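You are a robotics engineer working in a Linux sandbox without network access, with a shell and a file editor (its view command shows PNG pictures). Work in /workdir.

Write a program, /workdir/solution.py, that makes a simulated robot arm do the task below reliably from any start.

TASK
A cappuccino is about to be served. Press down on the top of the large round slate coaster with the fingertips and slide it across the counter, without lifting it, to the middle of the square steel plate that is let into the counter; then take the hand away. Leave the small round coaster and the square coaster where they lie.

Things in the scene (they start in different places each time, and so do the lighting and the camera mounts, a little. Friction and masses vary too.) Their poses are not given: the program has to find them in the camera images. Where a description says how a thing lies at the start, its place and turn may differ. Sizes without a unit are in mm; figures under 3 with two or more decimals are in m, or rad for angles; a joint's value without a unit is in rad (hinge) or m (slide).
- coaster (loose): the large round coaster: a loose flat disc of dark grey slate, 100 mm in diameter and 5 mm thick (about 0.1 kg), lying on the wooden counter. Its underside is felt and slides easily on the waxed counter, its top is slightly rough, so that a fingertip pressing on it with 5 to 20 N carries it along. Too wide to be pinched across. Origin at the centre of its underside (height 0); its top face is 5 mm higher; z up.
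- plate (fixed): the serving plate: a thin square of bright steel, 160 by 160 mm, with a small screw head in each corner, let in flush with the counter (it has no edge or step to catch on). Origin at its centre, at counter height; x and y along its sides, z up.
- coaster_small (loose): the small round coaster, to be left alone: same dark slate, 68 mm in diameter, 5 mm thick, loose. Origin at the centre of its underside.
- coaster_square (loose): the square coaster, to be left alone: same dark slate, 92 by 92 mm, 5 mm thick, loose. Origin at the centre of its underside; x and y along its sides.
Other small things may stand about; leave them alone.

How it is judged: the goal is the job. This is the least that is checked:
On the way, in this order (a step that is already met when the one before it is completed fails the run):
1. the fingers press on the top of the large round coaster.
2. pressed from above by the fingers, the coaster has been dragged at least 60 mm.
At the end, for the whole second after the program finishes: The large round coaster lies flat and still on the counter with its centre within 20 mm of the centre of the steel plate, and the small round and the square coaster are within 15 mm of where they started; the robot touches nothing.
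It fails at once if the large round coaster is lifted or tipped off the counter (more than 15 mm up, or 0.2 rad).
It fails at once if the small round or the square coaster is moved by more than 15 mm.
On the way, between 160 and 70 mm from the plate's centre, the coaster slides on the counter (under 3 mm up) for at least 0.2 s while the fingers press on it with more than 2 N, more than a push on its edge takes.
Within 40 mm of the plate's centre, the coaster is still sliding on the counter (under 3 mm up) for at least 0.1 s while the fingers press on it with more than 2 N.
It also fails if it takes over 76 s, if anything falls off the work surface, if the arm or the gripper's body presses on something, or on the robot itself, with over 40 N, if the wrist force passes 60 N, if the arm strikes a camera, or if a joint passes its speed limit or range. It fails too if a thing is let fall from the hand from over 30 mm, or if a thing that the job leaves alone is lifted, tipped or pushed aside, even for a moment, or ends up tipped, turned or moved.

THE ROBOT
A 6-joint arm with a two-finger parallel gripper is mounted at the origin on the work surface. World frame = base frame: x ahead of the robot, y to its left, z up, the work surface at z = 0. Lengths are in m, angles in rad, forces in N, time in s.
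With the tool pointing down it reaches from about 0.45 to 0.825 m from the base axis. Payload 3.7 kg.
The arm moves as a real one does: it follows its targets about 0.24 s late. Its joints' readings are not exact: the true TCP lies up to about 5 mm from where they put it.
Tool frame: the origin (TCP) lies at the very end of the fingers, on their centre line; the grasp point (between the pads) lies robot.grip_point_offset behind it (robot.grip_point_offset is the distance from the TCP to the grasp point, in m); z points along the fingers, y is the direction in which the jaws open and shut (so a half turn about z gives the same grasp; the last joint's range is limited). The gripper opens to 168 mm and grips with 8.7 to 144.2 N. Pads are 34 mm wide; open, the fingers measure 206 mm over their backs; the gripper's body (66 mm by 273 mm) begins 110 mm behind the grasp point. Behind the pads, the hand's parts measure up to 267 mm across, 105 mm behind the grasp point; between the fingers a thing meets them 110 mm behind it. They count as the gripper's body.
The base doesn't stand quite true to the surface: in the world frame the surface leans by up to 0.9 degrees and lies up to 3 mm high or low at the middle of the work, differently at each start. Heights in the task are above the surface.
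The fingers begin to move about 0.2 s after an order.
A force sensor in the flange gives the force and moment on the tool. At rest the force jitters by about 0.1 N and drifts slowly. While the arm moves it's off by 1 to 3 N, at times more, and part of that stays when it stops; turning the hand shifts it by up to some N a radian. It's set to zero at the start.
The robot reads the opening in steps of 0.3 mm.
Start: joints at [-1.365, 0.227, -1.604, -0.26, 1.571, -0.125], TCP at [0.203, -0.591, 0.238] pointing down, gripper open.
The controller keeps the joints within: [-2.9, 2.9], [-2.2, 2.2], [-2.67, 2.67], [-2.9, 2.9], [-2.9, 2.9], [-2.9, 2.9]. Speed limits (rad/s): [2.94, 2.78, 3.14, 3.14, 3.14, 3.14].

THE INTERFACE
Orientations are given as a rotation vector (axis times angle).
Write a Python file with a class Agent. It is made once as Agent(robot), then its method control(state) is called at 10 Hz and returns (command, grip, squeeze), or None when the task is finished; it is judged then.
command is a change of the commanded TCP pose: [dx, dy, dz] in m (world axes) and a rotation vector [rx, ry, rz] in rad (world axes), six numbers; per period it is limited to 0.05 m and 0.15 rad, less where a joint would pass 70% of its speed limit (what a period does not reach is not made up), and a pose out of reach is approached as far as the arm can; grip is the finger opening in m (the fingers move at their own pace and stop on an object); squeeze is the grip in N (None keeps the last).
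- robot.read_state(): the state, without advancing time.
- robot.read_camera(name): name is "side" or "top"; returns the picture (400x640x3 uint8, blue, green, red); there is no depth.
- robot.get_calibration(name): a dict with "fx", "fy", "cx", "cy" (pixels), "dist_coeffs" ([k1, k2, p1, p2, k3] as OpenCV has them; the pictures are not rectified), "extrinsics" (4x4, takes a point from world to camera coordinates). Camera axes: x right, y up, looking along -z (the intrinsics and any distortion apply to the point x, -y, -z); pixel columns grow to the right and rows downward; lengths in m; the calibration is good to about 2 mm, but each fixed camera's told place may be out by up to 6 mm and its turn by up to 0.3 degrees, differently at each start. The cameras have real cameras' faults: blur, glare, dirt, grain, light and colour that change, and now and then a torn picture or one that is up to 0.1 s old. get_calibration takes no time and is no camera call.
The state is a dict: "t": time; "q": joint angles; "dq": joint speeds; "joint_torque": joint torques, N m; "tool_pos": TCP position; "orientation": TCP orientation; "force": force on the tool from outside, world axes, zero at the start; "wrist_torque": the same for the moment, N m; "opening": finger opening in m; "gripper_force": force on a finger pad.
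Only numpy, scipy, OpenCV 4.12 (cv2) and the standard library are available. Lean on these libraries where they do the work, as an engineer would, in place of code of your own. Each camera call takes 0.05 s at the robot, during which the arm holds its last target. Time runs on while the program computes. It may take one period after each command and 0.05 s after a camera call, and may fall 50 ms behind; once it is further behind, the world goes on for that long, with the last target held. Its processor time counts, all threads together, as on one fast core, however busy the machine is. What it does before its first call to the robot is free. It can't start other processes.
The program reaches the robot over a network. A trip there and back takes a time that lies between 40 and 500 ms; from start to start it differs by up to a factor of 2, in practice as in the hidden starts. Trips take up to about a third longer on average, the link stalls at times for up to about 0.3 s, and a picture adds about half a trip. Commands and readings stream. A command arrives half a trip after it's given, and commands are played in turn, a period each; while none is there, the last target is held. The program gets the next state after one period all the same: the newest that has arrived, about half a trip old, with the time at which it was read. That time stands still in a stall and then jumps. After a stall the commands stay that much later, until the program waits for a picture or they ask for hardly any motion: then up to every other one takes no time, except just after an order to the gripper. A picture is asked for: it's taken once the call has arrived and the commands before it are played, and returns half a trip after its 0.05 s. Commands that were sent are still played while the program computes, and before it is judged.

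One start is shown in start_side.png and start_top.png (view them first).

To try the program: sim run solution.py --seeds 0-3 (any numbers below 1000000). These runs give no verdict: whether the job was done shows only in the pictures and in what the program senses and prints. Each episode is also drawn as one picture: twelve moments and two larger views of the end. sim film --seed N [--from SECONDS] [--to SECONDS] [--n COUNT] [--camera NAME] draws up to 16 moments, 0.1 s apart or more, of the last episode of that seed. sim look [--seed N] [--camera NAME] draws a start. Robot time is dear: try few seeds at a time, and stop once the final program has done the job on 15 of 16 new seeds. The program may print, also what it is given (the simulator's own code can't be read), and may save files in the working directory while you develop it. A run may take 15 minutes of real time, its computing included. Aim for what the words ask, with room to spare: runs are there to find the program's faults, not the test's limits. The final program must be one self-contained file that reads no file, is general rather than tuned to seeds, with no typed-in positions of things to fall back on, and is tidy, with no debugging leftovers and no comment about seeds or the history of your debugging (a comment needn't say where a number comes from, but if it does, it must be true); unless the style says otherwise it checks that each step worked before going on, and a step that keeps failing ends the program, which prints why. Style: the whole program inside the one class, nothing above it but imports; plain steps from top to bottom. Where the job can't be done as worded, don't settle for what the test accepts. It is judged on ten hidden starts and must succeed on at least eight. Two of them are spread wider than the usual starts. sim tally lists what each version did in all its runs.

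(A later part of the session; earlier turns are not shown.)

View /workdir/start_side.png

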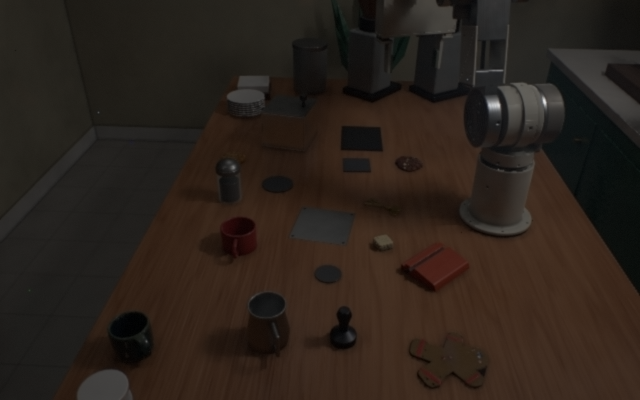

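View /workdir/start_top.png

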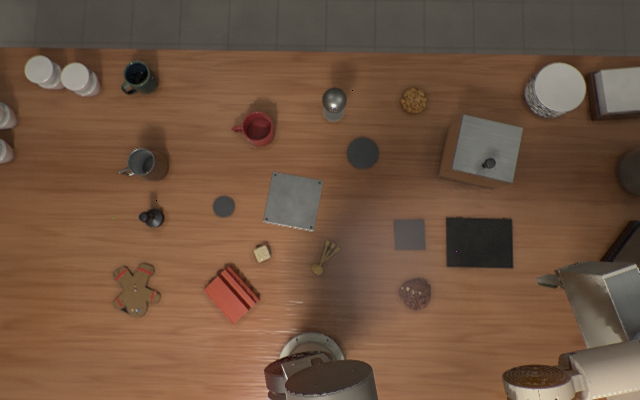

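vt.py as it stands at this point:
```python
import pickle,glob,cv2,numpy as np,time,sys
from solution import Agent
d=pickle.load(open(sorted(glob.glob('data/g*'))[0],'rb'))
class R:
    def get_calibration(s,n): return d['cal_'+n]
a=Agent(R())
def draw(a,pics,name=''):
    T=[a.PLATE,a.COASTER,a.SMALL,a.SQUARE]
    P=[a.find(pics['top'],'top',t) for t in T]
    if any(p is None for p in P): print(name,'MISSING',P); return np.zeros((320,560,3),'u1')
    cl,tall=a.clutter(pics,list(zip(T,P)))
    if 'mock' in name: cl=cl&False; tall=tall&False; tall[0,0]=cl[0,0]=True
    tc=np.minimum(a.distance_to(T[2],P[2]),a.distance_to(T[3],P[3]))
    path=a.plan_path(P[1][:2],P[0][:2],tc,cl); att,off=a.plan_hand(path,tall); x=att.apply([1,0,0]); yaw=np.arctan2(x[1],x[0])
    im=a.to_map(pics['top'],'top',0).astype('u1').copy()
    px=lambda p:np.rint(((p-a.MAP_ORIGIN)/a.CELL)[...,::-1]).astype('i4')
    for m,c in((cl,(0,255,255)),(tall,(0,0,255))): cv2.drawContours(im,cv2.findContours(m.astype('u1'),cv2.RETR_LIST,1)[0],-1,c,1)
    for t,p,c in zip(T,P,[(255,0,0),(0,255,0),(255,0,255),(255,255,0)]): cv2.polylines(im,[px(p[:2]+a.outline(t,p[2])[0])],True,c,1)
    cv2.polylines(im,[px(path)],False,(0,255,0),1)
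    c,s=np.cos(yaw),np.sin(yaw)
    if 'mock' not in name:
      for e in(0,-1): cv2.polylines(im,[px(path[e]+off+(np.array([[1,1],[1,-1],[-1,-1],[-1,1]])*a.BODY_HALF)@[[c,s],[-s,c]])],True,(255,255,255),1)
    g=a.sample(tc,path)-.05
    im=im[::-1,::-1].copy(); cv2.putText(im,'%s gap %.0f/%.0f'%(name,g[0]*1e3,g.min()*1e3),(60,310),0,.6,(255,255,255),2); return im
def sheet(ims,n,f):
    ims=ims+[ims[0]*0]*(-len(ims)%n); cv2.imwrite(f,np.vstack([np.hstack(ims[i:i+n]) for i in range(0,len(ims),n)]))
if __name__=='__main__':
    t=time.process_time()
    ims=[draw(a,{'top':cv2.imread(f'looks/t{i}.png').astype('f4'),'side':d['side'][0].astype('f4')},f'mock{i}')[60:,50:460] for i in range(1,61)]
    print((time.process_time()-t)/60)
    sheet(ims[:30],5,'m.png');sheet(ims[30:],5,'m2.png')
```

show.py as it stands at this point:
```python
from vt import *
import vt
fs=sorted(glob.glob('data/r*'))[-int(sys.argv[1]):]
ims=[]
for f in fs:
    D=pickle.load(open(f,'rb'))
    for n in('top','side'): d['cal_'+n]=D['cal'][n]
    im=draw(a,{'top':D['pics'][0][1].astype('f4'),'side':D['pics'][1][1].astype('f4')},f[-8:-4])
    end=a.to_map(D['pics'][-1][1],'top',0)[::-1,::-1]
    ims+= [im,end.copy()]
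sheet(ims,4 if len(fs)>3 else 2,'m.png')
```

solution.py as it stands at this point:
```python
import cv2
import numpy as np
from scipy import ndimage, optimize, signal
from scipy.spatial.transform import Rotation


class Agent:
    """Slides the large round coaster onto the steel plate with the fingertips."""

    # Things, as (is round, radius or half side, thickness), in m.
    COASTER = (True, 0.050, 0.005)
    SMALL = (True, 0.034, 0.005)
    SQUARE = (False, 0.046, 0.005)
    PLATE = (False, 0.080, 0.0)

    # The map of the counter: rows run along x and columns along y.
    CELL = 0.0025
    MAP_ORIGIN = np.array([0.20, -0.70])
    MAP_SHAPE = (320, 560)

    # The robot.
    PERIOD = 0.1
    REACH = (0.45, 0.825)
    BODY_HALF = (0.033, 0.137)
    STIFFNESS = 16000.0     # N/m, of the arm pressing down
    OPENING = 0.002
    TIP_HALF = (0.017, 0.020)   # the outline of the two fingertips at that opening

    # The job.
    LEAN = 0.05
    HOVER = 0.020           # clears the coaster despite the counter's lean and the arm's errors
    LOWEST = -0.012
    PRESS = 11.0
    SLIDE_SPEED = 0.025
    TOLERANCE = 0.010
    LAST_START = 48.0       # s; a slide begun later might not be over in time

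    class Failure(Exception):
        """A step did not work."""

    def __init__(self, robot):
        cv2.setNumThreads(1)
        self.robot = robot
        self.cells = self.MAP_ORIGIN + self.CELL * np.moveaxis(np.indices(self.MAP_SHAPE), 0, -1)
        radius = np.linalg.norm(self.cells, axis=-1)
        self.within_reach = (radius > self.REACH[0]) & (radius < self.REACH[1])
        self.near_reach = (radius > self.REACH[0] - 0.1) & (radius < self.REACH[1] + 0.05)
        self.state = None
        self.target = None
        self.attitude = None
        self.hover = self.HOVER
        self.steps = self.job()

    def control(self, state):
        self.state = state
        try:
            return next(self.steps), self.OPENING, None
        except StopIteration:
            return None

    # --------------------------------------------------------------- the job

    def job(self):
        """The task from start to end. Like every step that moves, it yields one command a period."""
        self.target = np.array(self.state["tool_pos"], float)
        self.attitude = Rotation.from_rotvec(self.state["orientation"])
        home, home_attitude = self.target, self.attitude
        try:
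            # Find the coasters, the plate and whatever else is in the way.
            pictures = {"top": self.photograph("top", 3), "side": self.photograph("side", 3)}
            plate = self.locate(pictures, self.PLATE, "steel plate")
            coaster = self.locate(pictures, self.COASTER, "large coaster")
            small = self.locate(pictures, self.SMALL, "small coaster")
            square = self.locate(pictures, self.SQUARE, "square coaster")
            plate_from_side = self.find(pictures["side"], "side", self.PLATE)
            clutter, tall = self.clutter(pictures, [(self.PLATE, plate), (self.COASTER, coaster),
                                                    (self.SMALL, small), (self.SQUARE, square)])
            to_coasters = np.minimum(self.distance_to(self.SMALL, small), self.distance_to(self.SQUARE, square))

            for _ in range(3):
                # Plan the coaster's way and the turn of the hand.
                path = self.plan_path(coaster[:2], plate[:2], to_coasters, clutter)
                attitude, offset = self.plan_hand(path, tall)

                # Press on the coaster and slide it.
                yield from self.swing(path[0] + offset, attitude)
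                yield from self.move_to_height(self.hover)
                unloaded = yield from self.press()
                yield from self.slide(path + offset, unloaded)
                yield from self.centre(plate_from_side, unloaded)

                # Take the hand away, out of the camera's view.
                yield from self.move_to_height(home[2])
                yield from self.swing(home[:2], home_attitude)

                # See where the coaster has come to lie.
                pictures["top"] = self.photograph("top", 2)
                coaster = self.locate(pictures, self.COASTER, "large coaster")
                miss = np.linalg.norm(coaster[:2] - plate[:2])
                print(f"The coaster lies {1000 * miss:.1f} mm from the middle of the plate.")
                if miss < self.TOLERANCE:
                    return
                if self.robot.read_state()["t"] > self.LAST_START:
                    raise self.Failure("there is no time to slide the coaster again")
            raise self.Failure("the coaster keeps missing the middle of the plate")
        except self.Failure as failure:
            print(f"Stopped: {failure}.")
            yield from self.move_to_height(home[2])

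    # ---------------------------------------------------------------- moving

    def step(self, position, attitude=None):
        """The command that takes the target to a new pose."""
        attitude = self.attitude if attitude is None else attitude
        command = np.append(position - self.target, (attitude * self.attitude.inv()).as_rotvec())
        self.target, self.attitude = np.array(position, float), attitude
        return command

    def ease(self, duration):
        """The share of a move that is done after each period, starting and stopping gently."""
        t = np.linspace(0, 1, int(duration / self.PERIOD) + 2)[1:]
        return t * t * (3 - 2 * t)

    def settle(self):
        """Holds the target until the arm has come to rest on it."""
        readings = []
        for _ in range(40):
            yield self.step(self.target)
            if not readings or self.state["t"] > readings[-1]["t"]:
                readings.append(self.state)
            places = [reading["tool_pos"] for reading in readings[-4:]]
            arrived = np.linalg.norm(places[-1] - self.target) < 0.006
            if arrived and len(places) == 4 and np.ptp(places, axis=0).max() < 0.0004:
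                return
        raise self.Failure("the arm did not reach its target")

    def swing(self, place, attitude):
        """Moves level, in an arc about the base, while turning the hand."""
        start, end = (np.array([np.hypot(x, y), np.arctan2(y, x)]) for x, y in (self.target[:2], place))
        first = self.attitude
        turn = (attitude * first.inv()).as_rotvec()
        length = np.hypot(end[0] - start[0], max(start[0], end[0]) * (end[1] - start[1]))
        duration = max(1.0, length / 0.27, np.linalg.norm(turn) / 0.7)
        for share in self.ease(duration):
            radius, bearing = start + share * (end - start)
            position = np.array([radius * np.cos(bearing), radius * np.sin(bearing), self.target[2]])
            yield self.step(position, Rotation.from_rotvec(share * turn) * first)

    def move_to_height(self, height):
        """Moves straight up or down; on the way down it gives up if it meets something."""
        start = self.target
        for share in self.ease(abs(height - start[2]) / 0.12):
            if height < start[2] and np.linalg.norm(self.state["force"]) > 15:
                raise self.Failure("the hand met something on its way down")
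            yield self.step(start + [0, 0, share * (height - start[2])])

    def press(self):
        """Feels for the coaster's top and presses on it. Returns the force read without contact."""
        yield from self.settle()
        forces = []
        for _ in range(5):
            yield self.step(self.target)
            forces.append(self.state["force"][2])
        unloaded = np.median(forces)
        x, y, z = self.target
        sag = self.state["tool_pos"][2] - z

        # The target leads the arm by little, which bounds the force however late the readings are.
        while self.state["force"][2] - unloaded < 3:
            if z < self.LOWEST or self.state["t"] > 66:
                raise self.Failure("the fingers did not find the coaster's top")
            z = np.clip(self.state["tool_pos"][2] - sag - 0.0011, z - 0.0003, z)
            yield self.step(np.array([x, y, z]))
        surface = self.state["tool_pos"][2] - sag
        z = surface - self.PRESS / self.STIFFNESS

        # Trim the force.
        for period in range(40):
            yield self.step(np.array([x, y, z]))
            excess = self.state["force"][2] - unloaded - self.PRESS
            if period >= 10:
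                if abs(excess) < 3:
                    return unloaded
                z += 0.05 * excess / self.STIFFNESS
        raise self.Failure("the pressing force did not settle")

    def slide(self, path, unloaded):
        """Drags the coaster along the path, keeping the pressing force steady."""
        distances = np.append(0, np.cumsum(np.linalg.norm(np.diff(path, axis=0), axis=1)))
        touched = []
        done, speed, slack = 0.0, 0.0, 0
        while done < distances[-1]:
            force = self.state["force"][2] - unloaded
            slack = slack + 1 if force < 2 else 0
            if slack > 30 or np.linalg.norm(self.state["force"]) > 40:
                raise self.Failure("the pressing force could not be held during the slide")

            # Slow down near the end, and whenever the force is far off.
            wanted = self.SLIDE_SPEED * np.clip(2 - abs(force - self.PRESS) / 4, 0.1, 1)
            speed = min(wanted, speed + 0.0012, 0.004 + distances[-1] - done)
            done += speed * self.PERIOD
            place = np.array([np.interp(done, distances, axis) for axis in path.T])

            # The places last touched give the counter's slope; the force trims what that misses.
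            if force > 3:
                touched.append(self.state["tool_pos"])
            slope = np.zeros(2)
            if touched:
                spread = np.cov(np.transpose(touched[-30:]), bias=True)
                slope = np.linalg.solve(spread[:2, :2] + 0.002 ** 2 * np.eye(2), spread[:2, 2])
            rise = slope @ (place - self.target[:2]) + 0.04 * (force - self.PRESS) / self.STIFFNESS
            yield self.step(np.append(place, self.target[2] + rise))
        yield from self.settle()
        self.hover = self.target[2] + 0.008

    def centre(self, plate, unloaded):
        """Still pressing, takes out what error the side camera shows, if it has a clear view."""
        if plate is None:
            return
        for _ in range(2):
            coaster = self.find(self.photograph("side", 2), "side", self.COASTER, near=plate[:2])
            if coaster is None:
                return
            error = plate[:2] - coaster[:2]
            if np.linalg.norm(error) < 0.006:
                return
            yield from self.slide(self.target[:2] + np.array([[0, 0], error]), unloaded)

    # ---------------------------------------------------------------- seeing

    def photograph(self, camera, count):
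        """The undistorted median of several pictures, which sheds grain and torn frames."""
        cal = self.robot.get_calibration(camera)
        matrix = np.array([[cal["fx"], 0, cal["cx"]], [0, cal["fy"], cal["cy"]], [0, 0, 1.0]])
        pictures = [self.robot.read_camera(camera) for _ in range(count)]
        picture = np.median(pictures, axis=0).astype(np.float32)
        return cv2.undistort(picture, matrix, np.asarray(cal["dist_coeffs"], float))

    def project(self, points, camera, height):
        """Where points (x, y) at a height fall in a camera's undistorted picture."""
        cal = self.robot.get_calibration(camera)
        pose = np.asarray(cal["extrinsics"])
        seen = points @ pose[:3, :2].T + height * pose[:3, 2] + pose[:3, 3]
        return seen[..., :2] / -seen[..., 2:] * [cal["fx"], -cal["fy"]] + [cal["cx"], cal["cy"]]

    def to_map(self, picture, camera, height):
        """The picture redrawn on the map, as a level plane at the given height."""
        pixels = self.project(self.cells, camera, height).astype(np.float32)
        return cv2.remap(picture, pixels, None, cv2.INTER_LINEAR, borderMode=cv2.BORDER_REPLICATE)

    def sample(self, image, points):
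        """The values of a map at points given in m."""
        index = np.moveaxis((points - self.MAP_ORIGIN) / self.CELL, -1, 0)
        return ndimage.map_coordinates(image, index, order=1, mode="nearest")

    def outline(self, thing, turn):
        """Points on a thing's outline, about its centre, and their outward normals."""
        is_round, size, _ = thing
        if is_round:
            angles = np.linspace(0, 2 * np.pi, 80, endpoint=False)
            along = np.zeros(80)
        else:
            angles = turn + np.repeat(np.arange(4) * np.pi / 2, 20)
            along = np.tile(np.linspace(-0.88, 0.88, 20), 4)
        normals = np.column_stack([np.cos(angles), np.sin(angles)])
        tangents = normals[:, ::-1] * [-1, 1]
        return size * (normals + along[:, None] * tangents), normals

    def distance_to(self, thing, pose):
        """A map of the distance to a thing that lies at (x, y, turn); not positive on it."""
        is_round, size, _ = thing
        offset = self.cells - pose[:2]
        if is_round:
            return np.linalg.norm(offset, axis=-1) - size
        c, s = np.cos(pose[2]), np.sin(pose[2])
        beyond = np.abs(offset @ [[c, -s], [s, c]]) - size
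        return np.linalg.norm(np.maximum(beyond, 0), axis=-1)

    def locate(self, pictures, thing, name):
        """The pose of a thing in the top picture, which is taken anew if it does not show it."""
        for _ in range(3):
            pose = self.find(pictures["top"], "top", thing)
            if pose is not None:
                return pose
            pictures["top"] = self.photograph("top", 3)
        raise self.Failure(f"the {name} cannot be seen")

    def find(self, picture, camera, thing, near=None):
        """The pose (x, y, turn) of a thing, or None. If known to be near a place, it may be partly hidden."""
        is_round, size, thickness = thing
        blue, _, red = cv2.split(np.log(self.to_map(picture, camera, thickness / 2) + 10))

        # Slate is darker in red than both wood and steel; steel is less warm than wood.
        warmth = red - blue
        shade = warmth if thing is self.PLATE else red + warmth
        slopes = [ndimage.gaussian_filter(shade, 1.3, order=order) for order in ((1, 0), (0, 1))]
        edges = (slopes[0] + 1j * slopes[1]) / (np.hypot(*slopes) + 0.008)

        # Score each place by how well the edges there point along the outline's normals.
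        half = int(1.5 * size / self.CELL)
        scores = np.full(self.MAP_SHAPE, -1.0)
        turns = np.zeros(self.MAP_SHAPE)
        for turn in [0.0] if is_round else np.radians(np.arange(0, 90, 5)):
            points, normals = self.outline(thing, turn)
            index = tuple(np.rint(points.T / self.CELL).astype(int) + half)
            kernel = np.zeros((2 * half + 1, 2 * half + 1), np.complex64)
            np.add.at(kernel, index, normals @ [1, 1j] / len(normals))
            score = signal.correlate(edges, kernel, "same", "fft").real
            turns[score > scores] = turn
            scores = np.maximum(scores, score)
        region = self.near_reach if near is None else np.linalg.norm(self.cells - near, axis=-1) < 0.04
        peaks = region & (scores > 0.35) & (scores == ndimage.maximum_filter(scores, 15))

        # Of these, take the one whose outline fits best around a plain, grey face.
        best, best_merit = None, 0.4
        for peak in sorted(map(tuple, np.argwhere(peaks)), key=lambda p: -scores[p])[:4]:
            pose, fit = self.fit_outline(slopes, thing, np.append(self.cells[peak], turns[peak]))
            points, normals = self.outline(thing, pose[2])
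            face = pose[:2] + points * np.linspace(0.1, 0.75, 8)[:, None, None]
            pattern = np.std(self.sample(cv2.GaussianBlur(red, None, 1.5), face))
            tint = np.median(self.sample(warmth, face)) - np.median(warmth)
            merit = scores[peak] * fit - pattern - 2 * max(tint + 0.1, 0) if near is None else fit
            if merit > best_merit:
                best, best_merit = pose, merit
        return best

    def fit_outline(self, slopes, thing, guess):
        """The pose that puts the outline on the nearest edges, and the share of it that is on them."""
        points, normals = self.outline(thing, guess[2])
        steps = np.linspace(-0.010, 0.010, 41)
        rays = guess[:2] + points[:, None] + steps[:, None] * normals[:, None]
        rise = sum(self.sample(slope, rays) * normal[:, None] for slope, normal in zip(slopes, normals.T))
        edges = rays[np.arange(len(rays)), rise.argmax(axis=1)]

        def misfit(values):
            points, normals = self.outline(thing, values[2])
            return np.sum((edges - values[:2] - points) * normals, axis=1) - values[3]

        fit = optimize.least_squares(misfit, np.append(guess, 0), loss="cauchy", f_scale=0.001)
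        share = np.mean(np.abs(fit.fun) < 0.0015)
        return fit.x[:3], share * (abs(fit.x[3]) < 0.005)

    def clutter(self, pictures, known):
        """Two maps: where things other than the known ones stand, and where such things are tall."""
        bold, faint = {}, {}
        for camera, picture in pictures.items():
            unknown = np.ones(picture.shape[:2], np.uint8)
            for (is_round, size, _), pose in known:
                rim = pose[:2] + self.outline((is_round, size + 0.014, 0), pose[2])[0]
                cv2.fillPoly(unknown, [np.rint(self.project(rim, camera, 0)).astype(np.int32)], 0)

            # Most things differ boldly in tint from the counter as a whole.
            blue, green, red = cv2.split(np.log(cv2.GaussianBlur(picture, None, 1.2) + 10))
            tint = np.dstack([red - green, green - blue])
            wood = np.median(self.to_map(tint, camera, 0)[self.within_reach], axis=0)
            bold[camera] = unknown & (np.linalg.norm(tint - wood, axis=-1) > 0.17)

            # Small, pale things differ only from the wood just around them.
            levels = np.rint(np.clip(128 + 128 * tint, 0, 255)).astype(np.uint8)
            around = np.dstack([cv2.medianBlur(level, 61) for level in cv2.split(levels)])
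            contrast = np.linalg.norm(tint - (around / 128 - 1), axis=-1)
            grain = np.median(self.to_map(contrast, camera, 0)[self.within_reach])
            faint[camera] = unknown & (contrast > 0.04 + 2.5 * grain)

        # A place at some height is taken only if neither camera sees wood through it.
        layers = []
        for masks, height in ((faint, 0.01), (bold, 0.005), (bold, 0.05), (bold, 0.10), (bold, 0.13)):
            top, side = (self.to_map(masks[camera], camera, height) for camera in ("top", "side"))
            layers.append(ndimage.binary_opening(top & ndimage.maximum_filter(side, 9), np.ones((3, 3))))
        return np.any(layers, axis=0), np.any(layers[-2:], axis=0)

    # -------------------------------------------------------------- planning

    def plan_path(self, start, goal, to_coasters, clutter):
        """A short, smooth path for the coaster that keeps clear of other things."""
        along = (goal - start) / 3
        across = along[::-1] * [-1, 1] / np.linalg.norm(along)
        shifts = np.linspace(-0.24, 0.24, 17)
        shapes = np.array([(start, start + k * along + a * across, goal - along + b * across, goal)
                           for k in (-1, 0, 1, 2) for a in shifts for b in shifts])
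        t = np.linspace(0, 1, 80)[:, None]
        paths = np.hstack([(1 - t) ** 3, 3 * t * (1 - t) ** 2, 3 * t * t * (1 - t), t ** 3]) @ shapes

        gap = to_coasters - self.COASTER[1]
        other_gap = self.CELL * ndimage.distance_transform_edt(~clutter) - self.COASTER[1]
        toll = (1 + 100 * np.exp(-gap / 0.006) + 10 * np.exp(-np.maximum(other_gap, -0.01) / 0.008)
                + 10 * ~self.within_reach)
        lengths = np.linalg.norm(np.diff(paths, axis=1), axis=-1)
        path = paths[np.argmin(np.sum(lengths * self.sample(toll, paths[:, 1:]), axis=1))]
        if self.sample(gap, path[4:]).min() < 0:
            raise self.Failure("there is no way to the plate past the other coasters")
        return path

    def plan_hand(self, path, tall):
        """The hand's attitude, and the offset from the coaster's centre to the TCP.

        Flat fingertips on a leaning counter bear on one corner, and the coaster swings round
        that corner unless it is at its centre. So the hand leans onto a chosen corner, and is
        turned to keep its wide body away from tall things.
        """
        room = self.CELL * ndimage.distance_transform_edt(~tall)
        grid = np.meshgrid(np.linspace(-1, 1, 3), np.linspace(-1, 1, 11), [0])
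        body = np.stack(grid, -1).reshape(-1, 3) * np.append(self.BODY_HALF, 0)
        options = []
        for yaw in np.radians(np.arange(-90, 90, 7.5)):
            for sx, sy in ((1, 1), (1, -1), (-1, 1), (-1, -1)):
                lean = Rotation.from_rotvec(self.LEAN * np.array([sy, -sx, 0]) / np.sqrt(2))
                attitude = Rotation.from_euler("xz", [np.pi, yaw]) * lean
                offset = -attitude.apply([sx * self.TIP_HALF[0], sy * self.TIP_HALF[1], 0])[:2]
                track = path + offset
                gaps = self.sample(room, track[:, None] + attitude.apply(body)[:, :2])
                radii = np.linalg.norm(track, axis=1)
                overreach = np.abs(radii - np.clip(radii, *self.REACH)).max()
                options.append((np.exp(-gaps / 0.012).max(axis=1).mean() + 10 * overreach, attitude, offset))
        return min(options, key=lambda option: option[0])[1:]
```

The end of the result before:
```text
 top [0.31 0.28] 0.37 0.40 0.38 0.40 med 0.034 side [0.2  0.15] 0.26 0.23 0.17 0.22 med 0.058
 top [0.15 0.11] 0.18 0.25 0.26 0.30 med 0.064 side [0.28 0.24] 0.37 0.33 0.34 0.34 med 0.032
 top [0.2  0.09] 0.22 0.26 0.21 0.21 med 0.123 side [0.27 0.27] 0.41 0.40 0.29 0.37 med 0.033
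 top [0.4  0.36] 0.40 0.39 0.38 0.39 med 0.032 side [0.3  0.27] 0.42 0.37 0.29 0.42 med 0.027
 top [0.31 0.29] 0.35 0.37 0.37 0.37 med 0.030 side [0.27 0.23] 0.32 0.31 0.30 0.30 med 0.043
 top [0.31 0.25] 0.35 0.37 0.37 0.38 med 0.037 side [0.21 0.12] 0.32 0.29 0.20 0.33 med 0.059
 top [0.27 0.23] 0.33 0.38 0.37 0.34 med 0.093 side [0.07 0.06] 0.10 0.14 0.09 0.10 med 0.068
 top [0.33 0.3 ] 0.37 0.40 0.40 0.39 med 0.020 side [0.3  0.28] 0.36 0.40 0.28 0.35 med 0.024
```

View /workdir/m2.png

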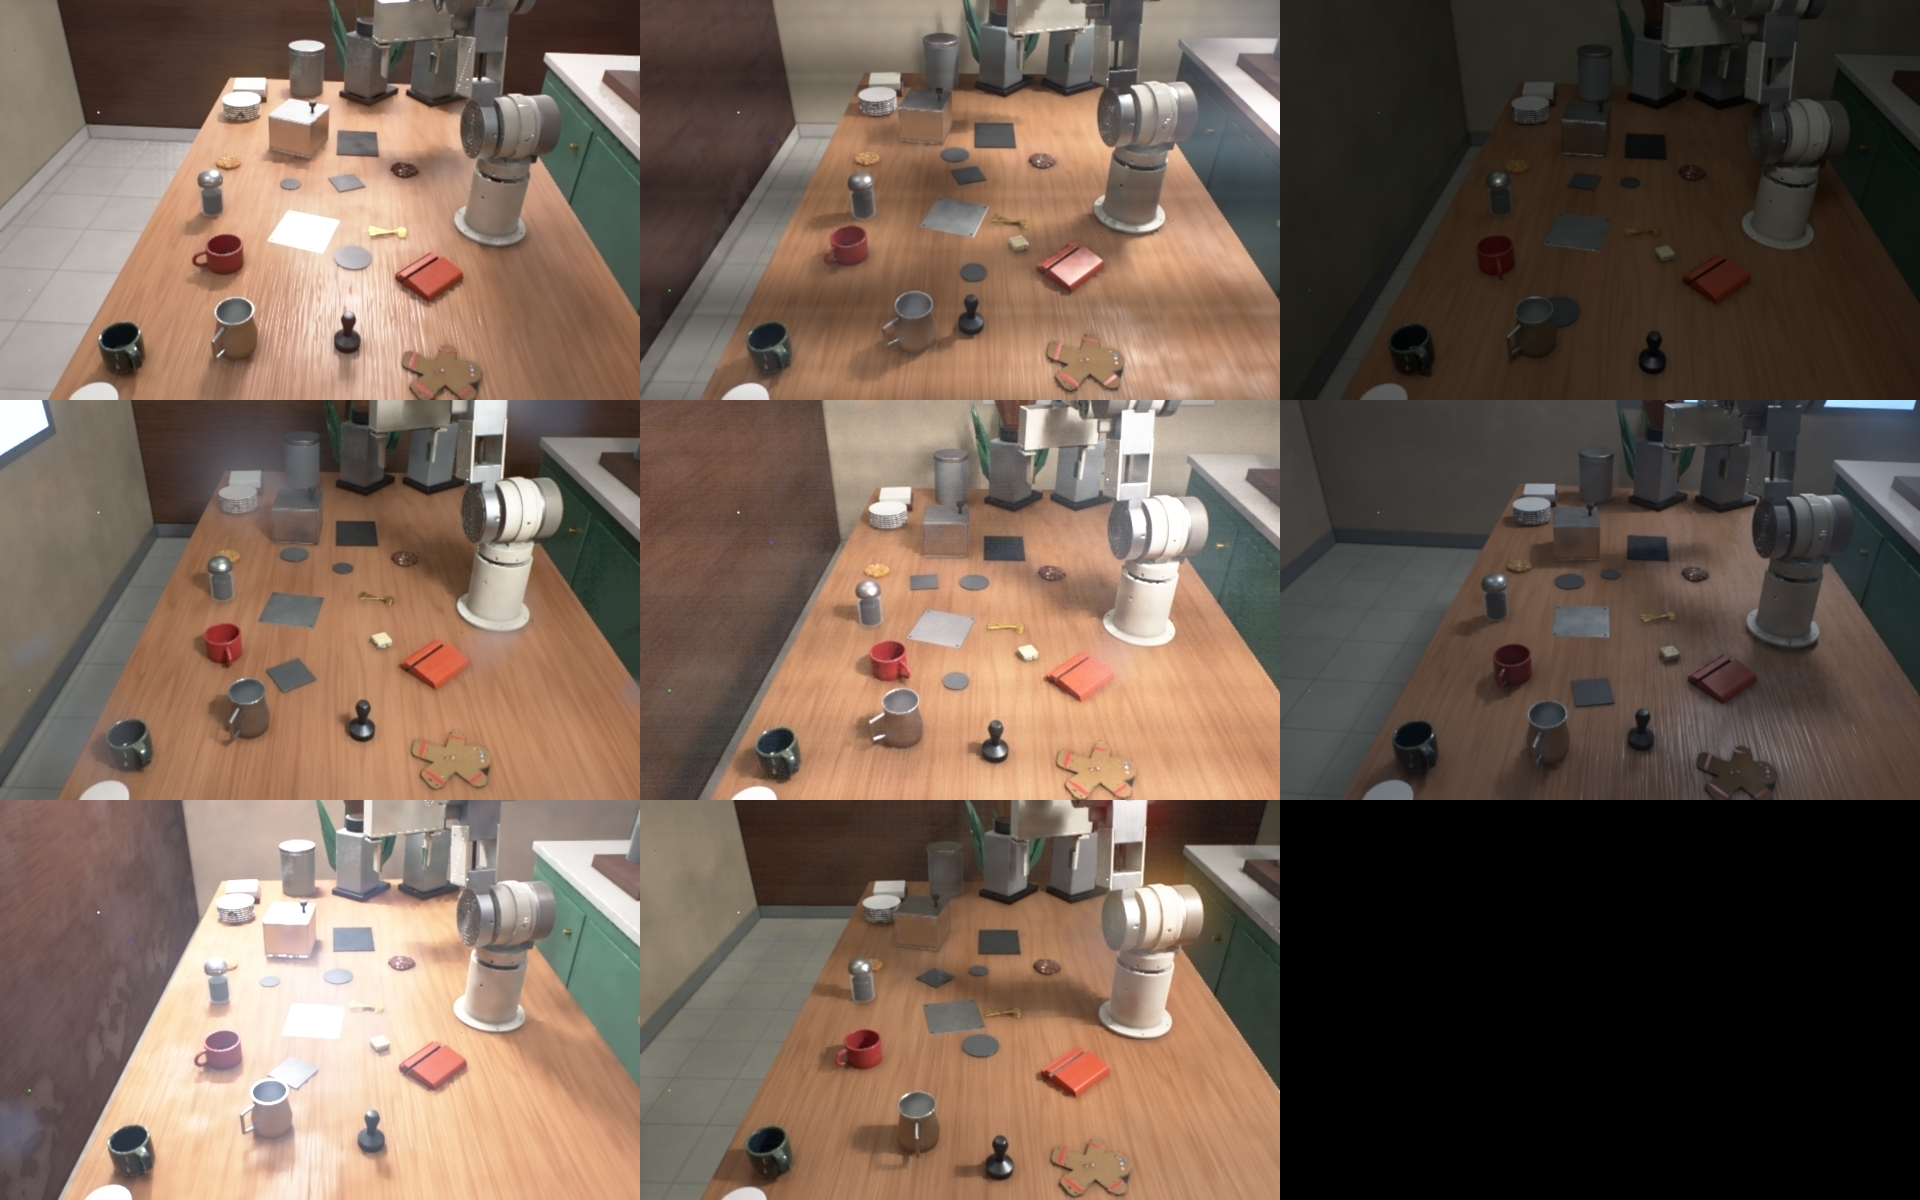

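```bash
cd /workdir; python3 - <<'E'
s=open('solution.py').read()
def rep(a,b):
    global s
    assert s.count(a)==1,a
    s=s.replace(a,b)
a=s.index("            # Most things differ");b=s.index("        # A place at some height")
s=s[:a]+'''            # Most things differ from the wood in tint about as boldly as slate and steel do.
            blue, green, red = cv2.split(np.log(cv2.GaussianBlur(picture, None, 1.2) + 10))
            tint = np.dstack([red - green, green - blue])
            wood = np.median(self.to_map(tint, camera, 0)[self.within_reach], axis=0)
            contrast = np.linalg.norm(tint - wood, axis=-1)
            bold[camera] = unknown & (contrast > min(0.17, 0.6 * np.median(contrast[unknown == 0])))

            # Small, pale things differ only from the wood just around them.
            bare = (unknown - bold[camera] + 0.001).astype(np.float32)
            around = cv2.blur(tint * bare[..., None], (51, 51)) / cv2.blur(bare, (51, 51))[..., None]
            contrast = np.linalg.norm(tint - around, axis=-1)
            grain = np.median(self.to_map(contrast, camera, 0)[self.within_reach])
            faint[camera] = unknown & (contrast > 0.04 + 2.5 * grain)

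'''+s[b:]
rep("options.append((np.exp(-gaps / 0.012).max(axis=1).mean() + 10 * overreach, attitude, offset))",
"risk = np.log(np.exp(-gaps / 0.004).sum()) + overreach / 0.001\n                options.append((risk, attitude, offset))")
open('solution.py','w').write(s)
v=open('vt.py').read()
v=v.replace("    g=a.sample(tc,path)-.05\n","""    g=a.sample(tc,path)-.05
    from scipy import ndimage
    B=np.stack(np.meshgrid(np.linspace(-1,1,5),np.linspace(-1,1,21)),-1).reshape(-1,2)*a.BODY_HALF
    name+=' body %.0f'%(1e3*a.sample(a.CELL*ndimage.distance_transform_edt(~tall),(path+off)[:,None]+B@[[c,s],[-s,c]]).min())
""")
open('vt.py','w').write(v)
E
sed -i 's/ims+= \[im,end.copy()\]/ims+= [im,end.copy()][:int(sys.argv[2])]/' show.py; python3 show.py 8 1
```

View /workdir/m.png

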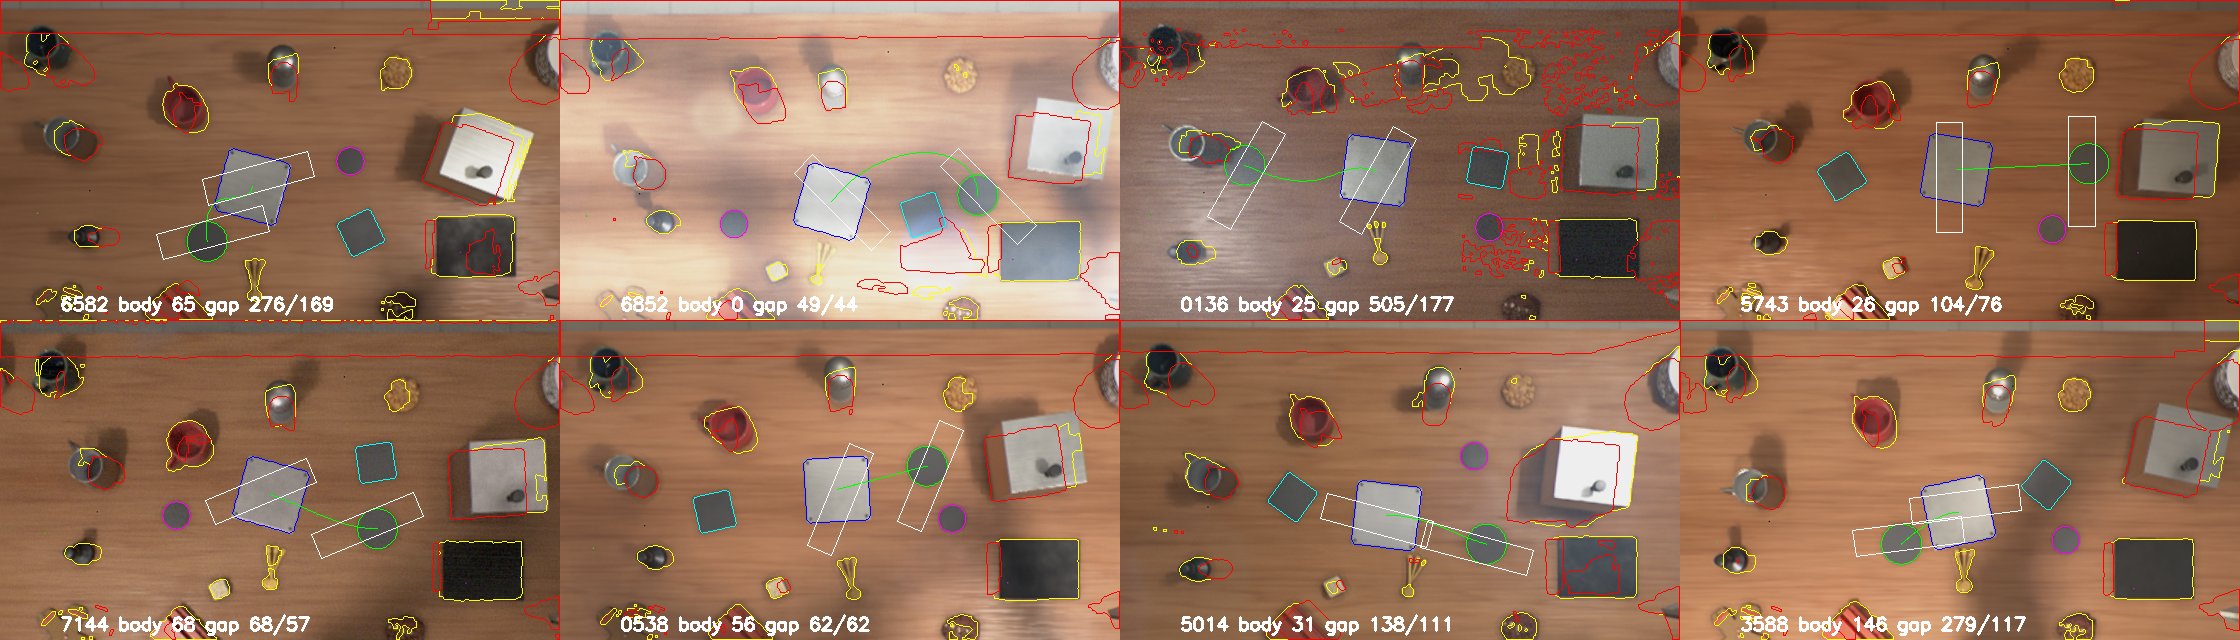

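```bash
cd /workdir; sed -i 's/min(0.17, 0.6 \* np.median/min(0.17, 0.8 * np.median/' solution.py; python3 show.py 8 1; cat solution.py
```

View /workdir/m.png

```text
import cv2
import numpy as np
from scipy import ndimage, optimize, signal
from scipy.spatial.transform import Rotation


class Agent:
    """Slides the large round coaster onto the steel plate with the fingertips."""

    # Things, as (is round, radius or half side, thickness), in m.
    COASTER = (True, 0.050, 0.005)
    SMALL = (True, 0.034, 0.005)
    SQUARE = (False, 0.046, 0.005)
    PLATE = (False, 0.080, 0.0)

    # The map of the counter: rows run along x and columns along y.
    CELL = 0.0025
    MAP_ORIGIN = np.array([0.20, -0.70])
    MAP_SHAPE = (320, 560)

    # The robot.
    PERIOD = 0.1
    REACH = (0.45, 0.825)
    BODY_HALF = (0.033, 0.137)
    STIFFNESS = 16000.0     # N/m, of the arm pressing down
    OPENING = 0.002
    TIP_HALF = (0.017, 0.020)   # the outline of the two fingertips at that opening

    # The job.
    LEAN = 0.05
    HOVER = 0.020           # clears the coaster despite the counter's lean and the arm's errors
    LOWEST = -0.012
    PRESS = 11.0
    SLIDE_SPEED = 0.025
    TOLERANCE = 0.010
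    LAST_START = 48.0       # s; a slide begun later might not be over in time

    class Failure(Exception):
        """A step did not work."""

    def __init__(self, robot):
        cv2.setNumThreads(1)
        self.robot = robot
        self.cells = self.MAP_ORIGIN + self.CELL * np.moveaxis(np.indices(self.MAP_SHAPE), 0, -1)
        radius = np.linalg.norm(self.cells, axis=-1)
        self.within_reach = (radius > self.REACH[0]) & (radius < self.REACH[1])
        self.near_reach = (radius > self.REACH[0] - 0.1) & (radius < self.REACH[1] + 0.05)
        self.state = None
        self.target = None
        self.attitude = None
        self.hover = self.HOVER
        self.steps = self.job()

    def control(self, state):
        self.state = state
        try:
            return next(self.steps), self.OPENING, None
        except StopIteration:
            return None

    # --------------------------------------------------------------- the job

    def job(self):
        """The task from start to end. Like every step that moves, it yields one command a period."""
        self.target = np.array(self.state["tool_pos"], float)
        self.attitude = Rotation.from_rotvec(self.state["orientation"])
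        home, home_attitude = self.target, self.attitude
        try:
            # Find the coasters, the plate and whatever else is in the way.
            pictures = {"top": self.photograph("top", 3), "side": self.photograph("side", 3)}
            plate = self.locate(pictures, self.PLATE, "steel plate")
            coaster = self.locate(pictures, self.COASTER, "large coaster")
            small = self.locate(pictures, self.SMALL, "small coaster")
            square = self.locate(pictures, self.SQUARE, "square coaster")
            plate_from_side = self.find(pictures["side"], "side", self.PLATE)
            clutter, tall = self.clutter(pictures, [(self.PLATE, plate), (self.COASTER, coaster),
                                                    (self.SMALL, small), (self.SQUARE, square)])
            to_coasters = np.minimum(self.distance_to(self.SMALL, small), self.distance_to(self.SQUARE, square))

            for _ in range(3):
                # Plan the coaster's way and the turn of the hand.
                path = self.plan_path(coaster[:2], plate[:2], to_coasters, clutter)
                attitude, offset = self.plan_hand(path, tall)

                # Press on the coaster and slide it.
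                yield from self.swing(path[0] + offset, attitude)
                yield from self.move_to_height(self.hover)
                unloaded = yield from self.press()
                yield from self.slide(path + offset, unloaded)
                yield from self.centre(plate_from_side, unloaded)

                # Take the hand away, out of the camera's view.
                yield from self.move_to_height(home[2])
                yield from self.swing(home[:2], home_attitude)

                # See where the coaster has come to lie.
                pictures["top"] = self.photograph("top", 2)
                coaster = self.locate(pictures, self.COASTER, "large coaster")
                miss = np.linalg.norm(coaster[:2] - plate[:2])
                print(f"The coaster lies {1000 * miss:.1f} mm from the middle of the plate.")
                if miss < self.TOLERANCE:
                    return
                if self.robot.read_state()["t"] > self.LAST_START:
                    raise self.Failure("there is no time to slide the coaster again")
            raise self.Failure("the coaster keeps missing the middle of the plate")
        except self.Failure as failure:
            print(f"Stopped: {failure}.")
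            yield from self.move_to_height(home[2])

    # ---------------------------------------------------------------- moving

    def step(self, position, attitude=None):
        """The command that takes the target to a new pose."""
        attitude = self.attitude if attitude is None else attitude
        command = np.append(position - self.target, (attitude * self.attitude.inv()).as_rotvec())
        self.target, self.attitude = np.array(position, float), attitude
        return command

    def ease(self, duration):
        """The share of a move that is done after each period, starting and stopping gently."""
        t = np.linspace(0, 1, int(duration / self.PERIOD) + 2)[1:]
        return t * t * (3 - 2 * t)

    def settle(self):
        """Holds the target until the arm has come to rest on it."""
        readings = []
        for _ in range(40):
            yield self.step(self.target)
            if not readings or self.state["t"] > readings[-1]["t"]:
                readings.append(self.state)
            places = [reading["tool_pos"] for reading in readings[-4:]]
            arrived = np.linalg.norm(places[-1] - self.target) < 0.006
            if arrived and len(places) == 4 and np.ptp(places, axis=0).max() < 0.0004:
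                return
        raise self.Failure("the arm did not reach its target")

    def swing(self, place, attitude):
        """Moves level, in an arc about the base, while turning the hand."""
        start, end = (np.array([np.hypot(x, y), np.arctan2(y, x)]) for x, y in (self.target[:2], place))
        first = self.attitude
        turn = (attitude * first.inv()).as_rotvec()
        length = np.hypot(end[0] - start[0], max(start[0], end[0]) * (end[1] - start[1]))
        duration = max(1.0, length / 0.27, np.linalg.norm(turn) / 0.7)
        for share in self.ease(duration):
            radius, bearing = start + share * (end - start)
            position = np.array([radius * np.cos(bearing), radius * np.sin(bearing), self.target[2]])
            yield self.step(position, Rotation.from_rotvec(share * turn) * first)

    def move_to_height(self, height):
        """Moves straight up or down; on the way down it gives up if it meets something."""
        start = self.target
        for share in self.ease(abs(height - start[2]) / 0.12):
            if height < start[2] and np.linalg.norm(self.state["force"]) > 15:
                raise self.Failure("the hand met something on its way down")
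            yield self.step(start + [0, 0, share * (height - start[2])])

    def press(self):
        """Feels for the coaster's top and presses on it. Returns the force read without contact."""
        yield from self.settle()
        forces = []
        for _ in range(5):
            yield self.step(self.target)
            forces.append(self.state["force"][2])
        unloaded = np.median(forces)
        x, y, z = self.target
        sag = self.state["tool_pos"][2] - z

        # The target leads the arm by little, which bounds the force however late the readings are.
        while self.state["force"][2] - unloaded < 3:
            if z < self.LOWEST or self.state["t"] > 66:
                raise self.Failure("the fingers did not find the coaster's top")
            z = np.clip(self.state["tool_pos"][2] - sag - 0.0011, z - 0.0003, z)
            yield self.step(np.array([x, y, z]))
        surface = self.state["tool_pos"][2] - sag
        z = surface - self.PRESS / self.STIFFNESS

        # Trim the force.
        for period in range(40):
            yield self.step(np.array([x, y, z]))
            excess = self.state["force"][2] - unloaded - self.PRESS
            if period >= 10:
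                if abs(excess) < 3:
                    return unloaded
                z += 0.05 * excess / self.STIFFNESS
        raise self.Failure("the pressing force did not settle")

    def slide(self, path, unloaded):
        """Drags the coaster along the path, keeping the pressing force steady."""
        distances = np.append(0, np.cumsum(np.linalg.norm(np.diff(path, axis=0), axis=1)))
        touched = []
        done, speed, slack = 0.0, 0.0, 0
        while done < distances[-1]:
            force = self.state["force"][2] - unloaded
            slack = slack + 1 if force < 2 else 0
            if slack > 30 or np.linalg.norm(self.state["force"]) > 40:
                raise self.Failure("the pressing force could not be held during the slide")

            # Slow down near the end, and whenever the force is far off.
            wanted = self.SLIDE_SPEED * np.clip(2 - abs(force - self.PRESS) / 4, 0.1, 1)
            speed = min(wanted, speed + 0.0012, 0.004 + distances[-1] - done)
            done += speed * self.PERIOD
            place = np.array([np.interp(done, distances, axis) for axis in path.T])

            # The places last touched give the counter's slope; the force trims what that misses.
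            if force > 3:
                touched.append(self.state["tool_pos"])
            slope = np.zeros(2)
            if touched:
                spread = np.cov(np.transpose(touched[-30:]), bias=True)
                slope = np.linalg.solve(spread[:2, :2] + 0.002 ** 2 * np.eye(2), spread[:2, 2])
            rise = slope @ (place - self.target[:2]) + 0.04 * (force - self.PRESS) / self.STIFFNESS
            yield self.step(np.append(place, self.target[2] + rise))
        yield from self.settle()
        self.hover = self.target[2] + 0.008

    def centre(self, plate, unloaded):
        """Still pressing, takes out what error the side camera shows, if it has a clear view."""
        if plate is None:
            return
        for _ in range(2):
            coaster = self.find(self.photograph("side", 2), "side", self.COASTER, near=plate[:2])
            if coaster is None:
                return
            error = plate[:2] - coaster[:2]
            if np.linalg.norm(error) < 0.006:
                return
            yield from self.slide(self.target[:2] + np.array([[0, 0], error]), unloaded)

    # ---------------------------------------------------------------- seeing

    def photograph(self, camera, count):
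        """The undistorted median of several pictures, which sheds grain and torn frames."""
        cal = self.robot.get_calibration(camera)
        matrix = np.array([[cal["fx"], 0, cal["cx"]], [0, cal["fy"], cal["cy"]], [0, 0, 1.0]])
        pictures = [self.robot.read_camera(camera) for _ in range(count)]
        picture = np.median(pictures, axis=0).astype(np.float32)
        return cv2.undistort(picture, matrix, np.asarray(cal["dist_coeffs"], float))

    def project(self, points, camera, height):
        """Where points (x, y) at a height fall in a camera's undistorted picture."""
        cal = self.robot.get_calibration(camera)
        pose = np.asarray(cal["extrinsics"])
        seen = points @ pose[:3, :2].T + height * pose[:3, 2] + pose[:3, 3]
        return seen[..., :2] / -seen[..., 2:] * [cal["fx"], -cal["fy"]] + [cal["cx"], cal["cy"]]

    def to_map(self, picture, camera, height):
        """The picture redrawn on the map, as a level plane at the given height."""
        pixels = self.project(self.cells, camera, height).astype(np.float32)
        return cv2.remap(picture, pixels, None, cv2.INTER_LINEAR, borderMode=cv2.BORDER_REPLICATE)

    def sample(self, image, points):
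        """The values of a map at points given in m."""
        index = np.moveaxis((points - self.MAP_ORIGIN) / self.CELL, -1, 0)
        return ndimage.map_coordinates(image, index, order=1, mode="nearest")

    def outline(self, thing, turn):
        """Points on a thing's outline, about its centre, and their outward normals."""
        is_round, size, _ = thing
        if is_round:
            angles = np.linspace(0, 2 * np.pi, 80, endpoint=False)
            along = np.zeros(80)
        else:
            angles = turn + np.repeat(np.arange(4) * np.pi / 2, 20)
            along = np.tile(np.linspace(-0.88, 0.88, 20), 4)
        normals = np.column_stack([np.cos(angles), np.sin(angles)])
        tangents = normals[:, ::-1] * [-1, 1]
        return size * (normals + along[:, None] * tangents), normals

    def distance_to(self, thing, pose):
        """A map of the distance to a thing that lies at (x, y, turn); not positive on it."""
        is_round, size, _ = thing
        offset = self.cells - pose[:2]
        if is_round:
            return np.linalg.norm(offset, axis=-1) - size
        c, s = np.cos(pose[2]), np.sin(pose[2])
        beyond = np.abs(offset @ [[c, -s], [s, c]]) - size
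        return np.linalg.norm(np.maximum(beyond, 0), axis=-1)

    def locate(self, pictures, thing, name):
        """The pose of a thing in the top picture, which is taken anew if it does not show it."""
        for _ in range(3):
            pose = self.find(pictures["top"], "top", thing)
            if pose is not None:
                return pose
            pictures["top"] = self.photograph("top", 3)
        raise self.Failure(f"the {name} cannot be seen")

    def find(self, picture, camera, thing, near=None):
        """The pose (x, y, turn) of a thing, or None. If known to be near a place, it may be partly hidden."""
        is_round, size, thickness = thing
        blue, _, red = cv2.split(np.log(self.to_map(picture, camera, thickness / 2) + 10))

        # Slate is darker in red than both wood and steel; steel is less warm than wood.
        warmth = red - blue
        shade = warmth if thing is self.PLATE else red + warmth
        slopes = [ndimage.gaussian_filter(shade, 1.3, order=order) for order in ((1, 0), (0, 1))]
        edges = (slopes[0] + 1j * slopes[1]) / (np.hypot(*slopes) + 0.008)

        # Score each place by how well the edges there point along the outline's normals.
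        half = int(1.5 * size / self.CELL)
        scores = np.full(self.MAP_SHAPE, -1.0)
        turns = np.zeros(self.MAP_SHAPE)
        for turn in [0.0] if is_round else np.radians(np.arange(0, 90, 5)):
            points, normals = self.outline(thing, turn)
            index = tuple(np.rint(points.T / self.CELL).astype(int) + half)
            kernel = np.zeros((2 * half + 1, 2 * half + 1), np.complex64)
            np.add.at(kernel, index, normals @ [1, 1j] / len(normals))
            score = signal.correlate(edges, kernel, "same", "fft").real
            turns[score > scores] = turn
            scores = np.maximum(scores, score)
        region = self.near_reach if near is None else np.linalg.norm(self.cells - near, axis=-1) < 0.04
        peaks = region & (scores > 0.35) & (scores == ndimage.maximum_filter(scores, 15))

        # Of these, take the one whose outline fits best around a plain, grey face.
        best, best_merit = None, 0.4
        for peak in sorted(map(tuple, np.argwhere(peaks)), key=lambda p: -scores[p])[:4]:
            pose, fit = self.fit_outline(slopes, thing, np.append(self.cells[peak], turns[peak]))
            points, normals = self.outline(thing, pose[2])
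            face = pose[:2] + points * np.linspace(0.1, 0.75, 8)[:, None, None]
            pattern = np.std(self.sample(cv2.GaussianBlur(red, None, 1.5), face))
            tint = np.median(self.sample(warmth, face)) - np.median(warmth)
            merit = scores[peak] * fit - pattern - 2 * max(tint + 0.1, 0) if near is None else fit
            if merit > best_merit:
                best, best_merit = pose, merit
        return best

    def fit_outline(self, slopes, thing, guess):
        """The pose that puts the outline on the nearest edges, and the share of it that is on them."""
        points, normals = self.outline(thing, guess[2])
        steps = np.linspace(-0.010, 0.010, 41)
        rays = guess[:2] + points[:, None] + steps[:, None] * normals[:, None]
        rise = sum(self.sample(slope, rays) * normal[:, None] for slope, normal in zip(slopes, normals.T))
        edges = rays[np.arange(len(rays)), rise.argmax(axis=1)]

        def misfit(values):
            points, normals = self.outline(thing, values[2])
            return np.sum((edges - values[:2] - points) * normals, axis=1) - values[3]

        fit = optimize.least_squares(misfit, np.append(guess, 0), loss="cauchy", f_scale=0.001)
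        share = np.mean(np.abs(fit.fun) < 0.0015)
        return fit.x[:3], share * (abs(fit.x[3]) < 0.005)

    def clutter(self, pictures, known):
        """Two maps: where things other than the known ones stand, and where such things are tall."""
        bold, faint = {}, {}
        for camera, picture in pictures.items():
            unknown = np.ones(picture.shape[:2], np.uint8)
            for (is_round, size, _), pose in known:
                rim = pose[:2] + self.outline((is_round, size + 0.014, 0), pose[2])[0]
                cv2.fillPoly(unknown, [np.rint(self.project(rim, camera, 0)).astype(np.int32)], 0)

            # Most things differ from the wood in tint about as boldly as slate and steel do.
            blue, green, red = cv2.split(np.log(cv2.GaussianBlur(picture, None, 1.2) + 10))
            tint = np.dstack([red - green, green - blue])
            wood = np.median(self.to_map(tint, camera, 0)[self.within_reach], axis=0)
            contrast = np.linalg.norm(tint - wood, axis=-1)
            bold[camera] = unknown & (contrast > min(0.17, 0.8 * np.median(contrast[unknown == 0])))

            # Small, pale things differ only from the wood just around them.
            bare = (unknown - bold[camera] + 0.001).astype(np.float32)
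            around = cv2.blur(tint * bare[..., None], (51, 51)) / cv2.blur(bare, (51, 51))[..., None]
            contrast = np.linalg.norm(tint - around, axis=-1)
            grain = np.median(self.to_map(contrast, camera, 0)[self.within_reach])
            faint[camera] = unknown & (contrast > 0.04 + 2.5 * grain)

        # A place at some height is taken only if neither camera sees wood through it.
        layers = []
        for masks, height in ((faint, 0.01), (bold, 0.005), (bold, 0.05), (bold, 0.10), (bold, 0.13)):
            top, side = (self.to_map(masks[camera], camera, height) for camera in ("top", "side"))
            layers.append(ndimage.binary_opening(top & ndimage.maximum_filter(side, 9), np.ones((3, 3))))
        return np.any(layers, axis=0), np.any(layers[-2:], axis=0)

    # -------------------------------------------------------------- planning

    def plan_path(self, start, goal, to_coasters, clutter):
        """A short, smooth path for the coaster that keeps clear of other things."""
        along = (goal - start) / 3
        across = along[::-1] * [-1, 1] / np.linalg.norm(along)
        shifts = np.linspace(-0.24, 0.24, 17)
        shapes = np.array([(start, start + k * along + a * across, goal - along + b * across, goal)
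                           for k in (-1, 0, 1, 2) for a in shifts for b in shifts])
        t = np.linspace(0, 1, 80)[:, None]
        paths = np.hstack([(1 - t) ** 3, 3 * t * (1 - t) ** 2, 3 * t * t * (1 - t), t ** 3]) @ shapes

        gap = to_coasters - self.COASTER[1]
        other_gap = self.CELL * ndimage.distance_transform_edt(~clutter) - self.COASTER[1]
        toll = (1 + 100 * np.exp(-gap / 0.006) + 10 * np.exp(-np.maximum(other_gap, -0.01) / 0.008)
                + 10 * ~self.within_reach)
        lengths = np.linalg.norm(np.diff(paths, axis=1), axis=-1)
        path = paths[np.argmin(np.sum(lengths * self.sample(toll, paths[:, 1:]), axis=1))]
        if self.sample(gap, path[4:]).min() < 0:
            raise self.Failure("there is no way to the plate past the other coasters")
        return path

    def plan_hand(self, path, tall):
        """The hand's attitude, and the offset from the coaster's centre to the TCP.

        Flat fingertips on a leaning counter bear on one corner, and the coaster swings round
        that corner unless it is at its centre. So the hand leans onto a chosen corner, and is
        turned to keep its wide body away from tall things.
        """
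        room = self.CELL * ndimage.distance_transform_edt(~tall)
        grid = np.meshgrid(np.linspace(-1, 1, 3), np.linspace(-1, 1, 11), [0])
        body = np.stack(grid, -1).reshape(-1, 3) * np.append(self.BODY_HALF, 0)
        options = []
        for yaw in np.radians(np.arange(-90, 90, 7.5)):
            for sx, sy in ((1, 1), (1, -1), (-1, 1), (-1, -1)):
                lean = Rotation.from_rotvec(self.LEAN * np.array([sy, -sx, 0]) / np.sqrt(2))
                attitude = Rotation.from_euler("xz", [np.pi, yaw]) * lean
                offset = -attitude.apply([sx * self.TIP_HALF[0], sy * self.TIP_HALF[1], 0])[:2]
                track = path + offset
                gaps = self.sample(room, track[:, None] + attitude.apply(body)[:, :2])
                radii = np.linalg.norm(track, axis=1)
                overreach = np.abs(radii - np.clip(radii, *self.REACH)).max()
                risk = np.log(np.exp(-gaps / 0.004).sum()) + overreach / 0.001
                options.append((risk, attitude, offset))
        return min(options, key=lambda option: option[0])[1:]
```

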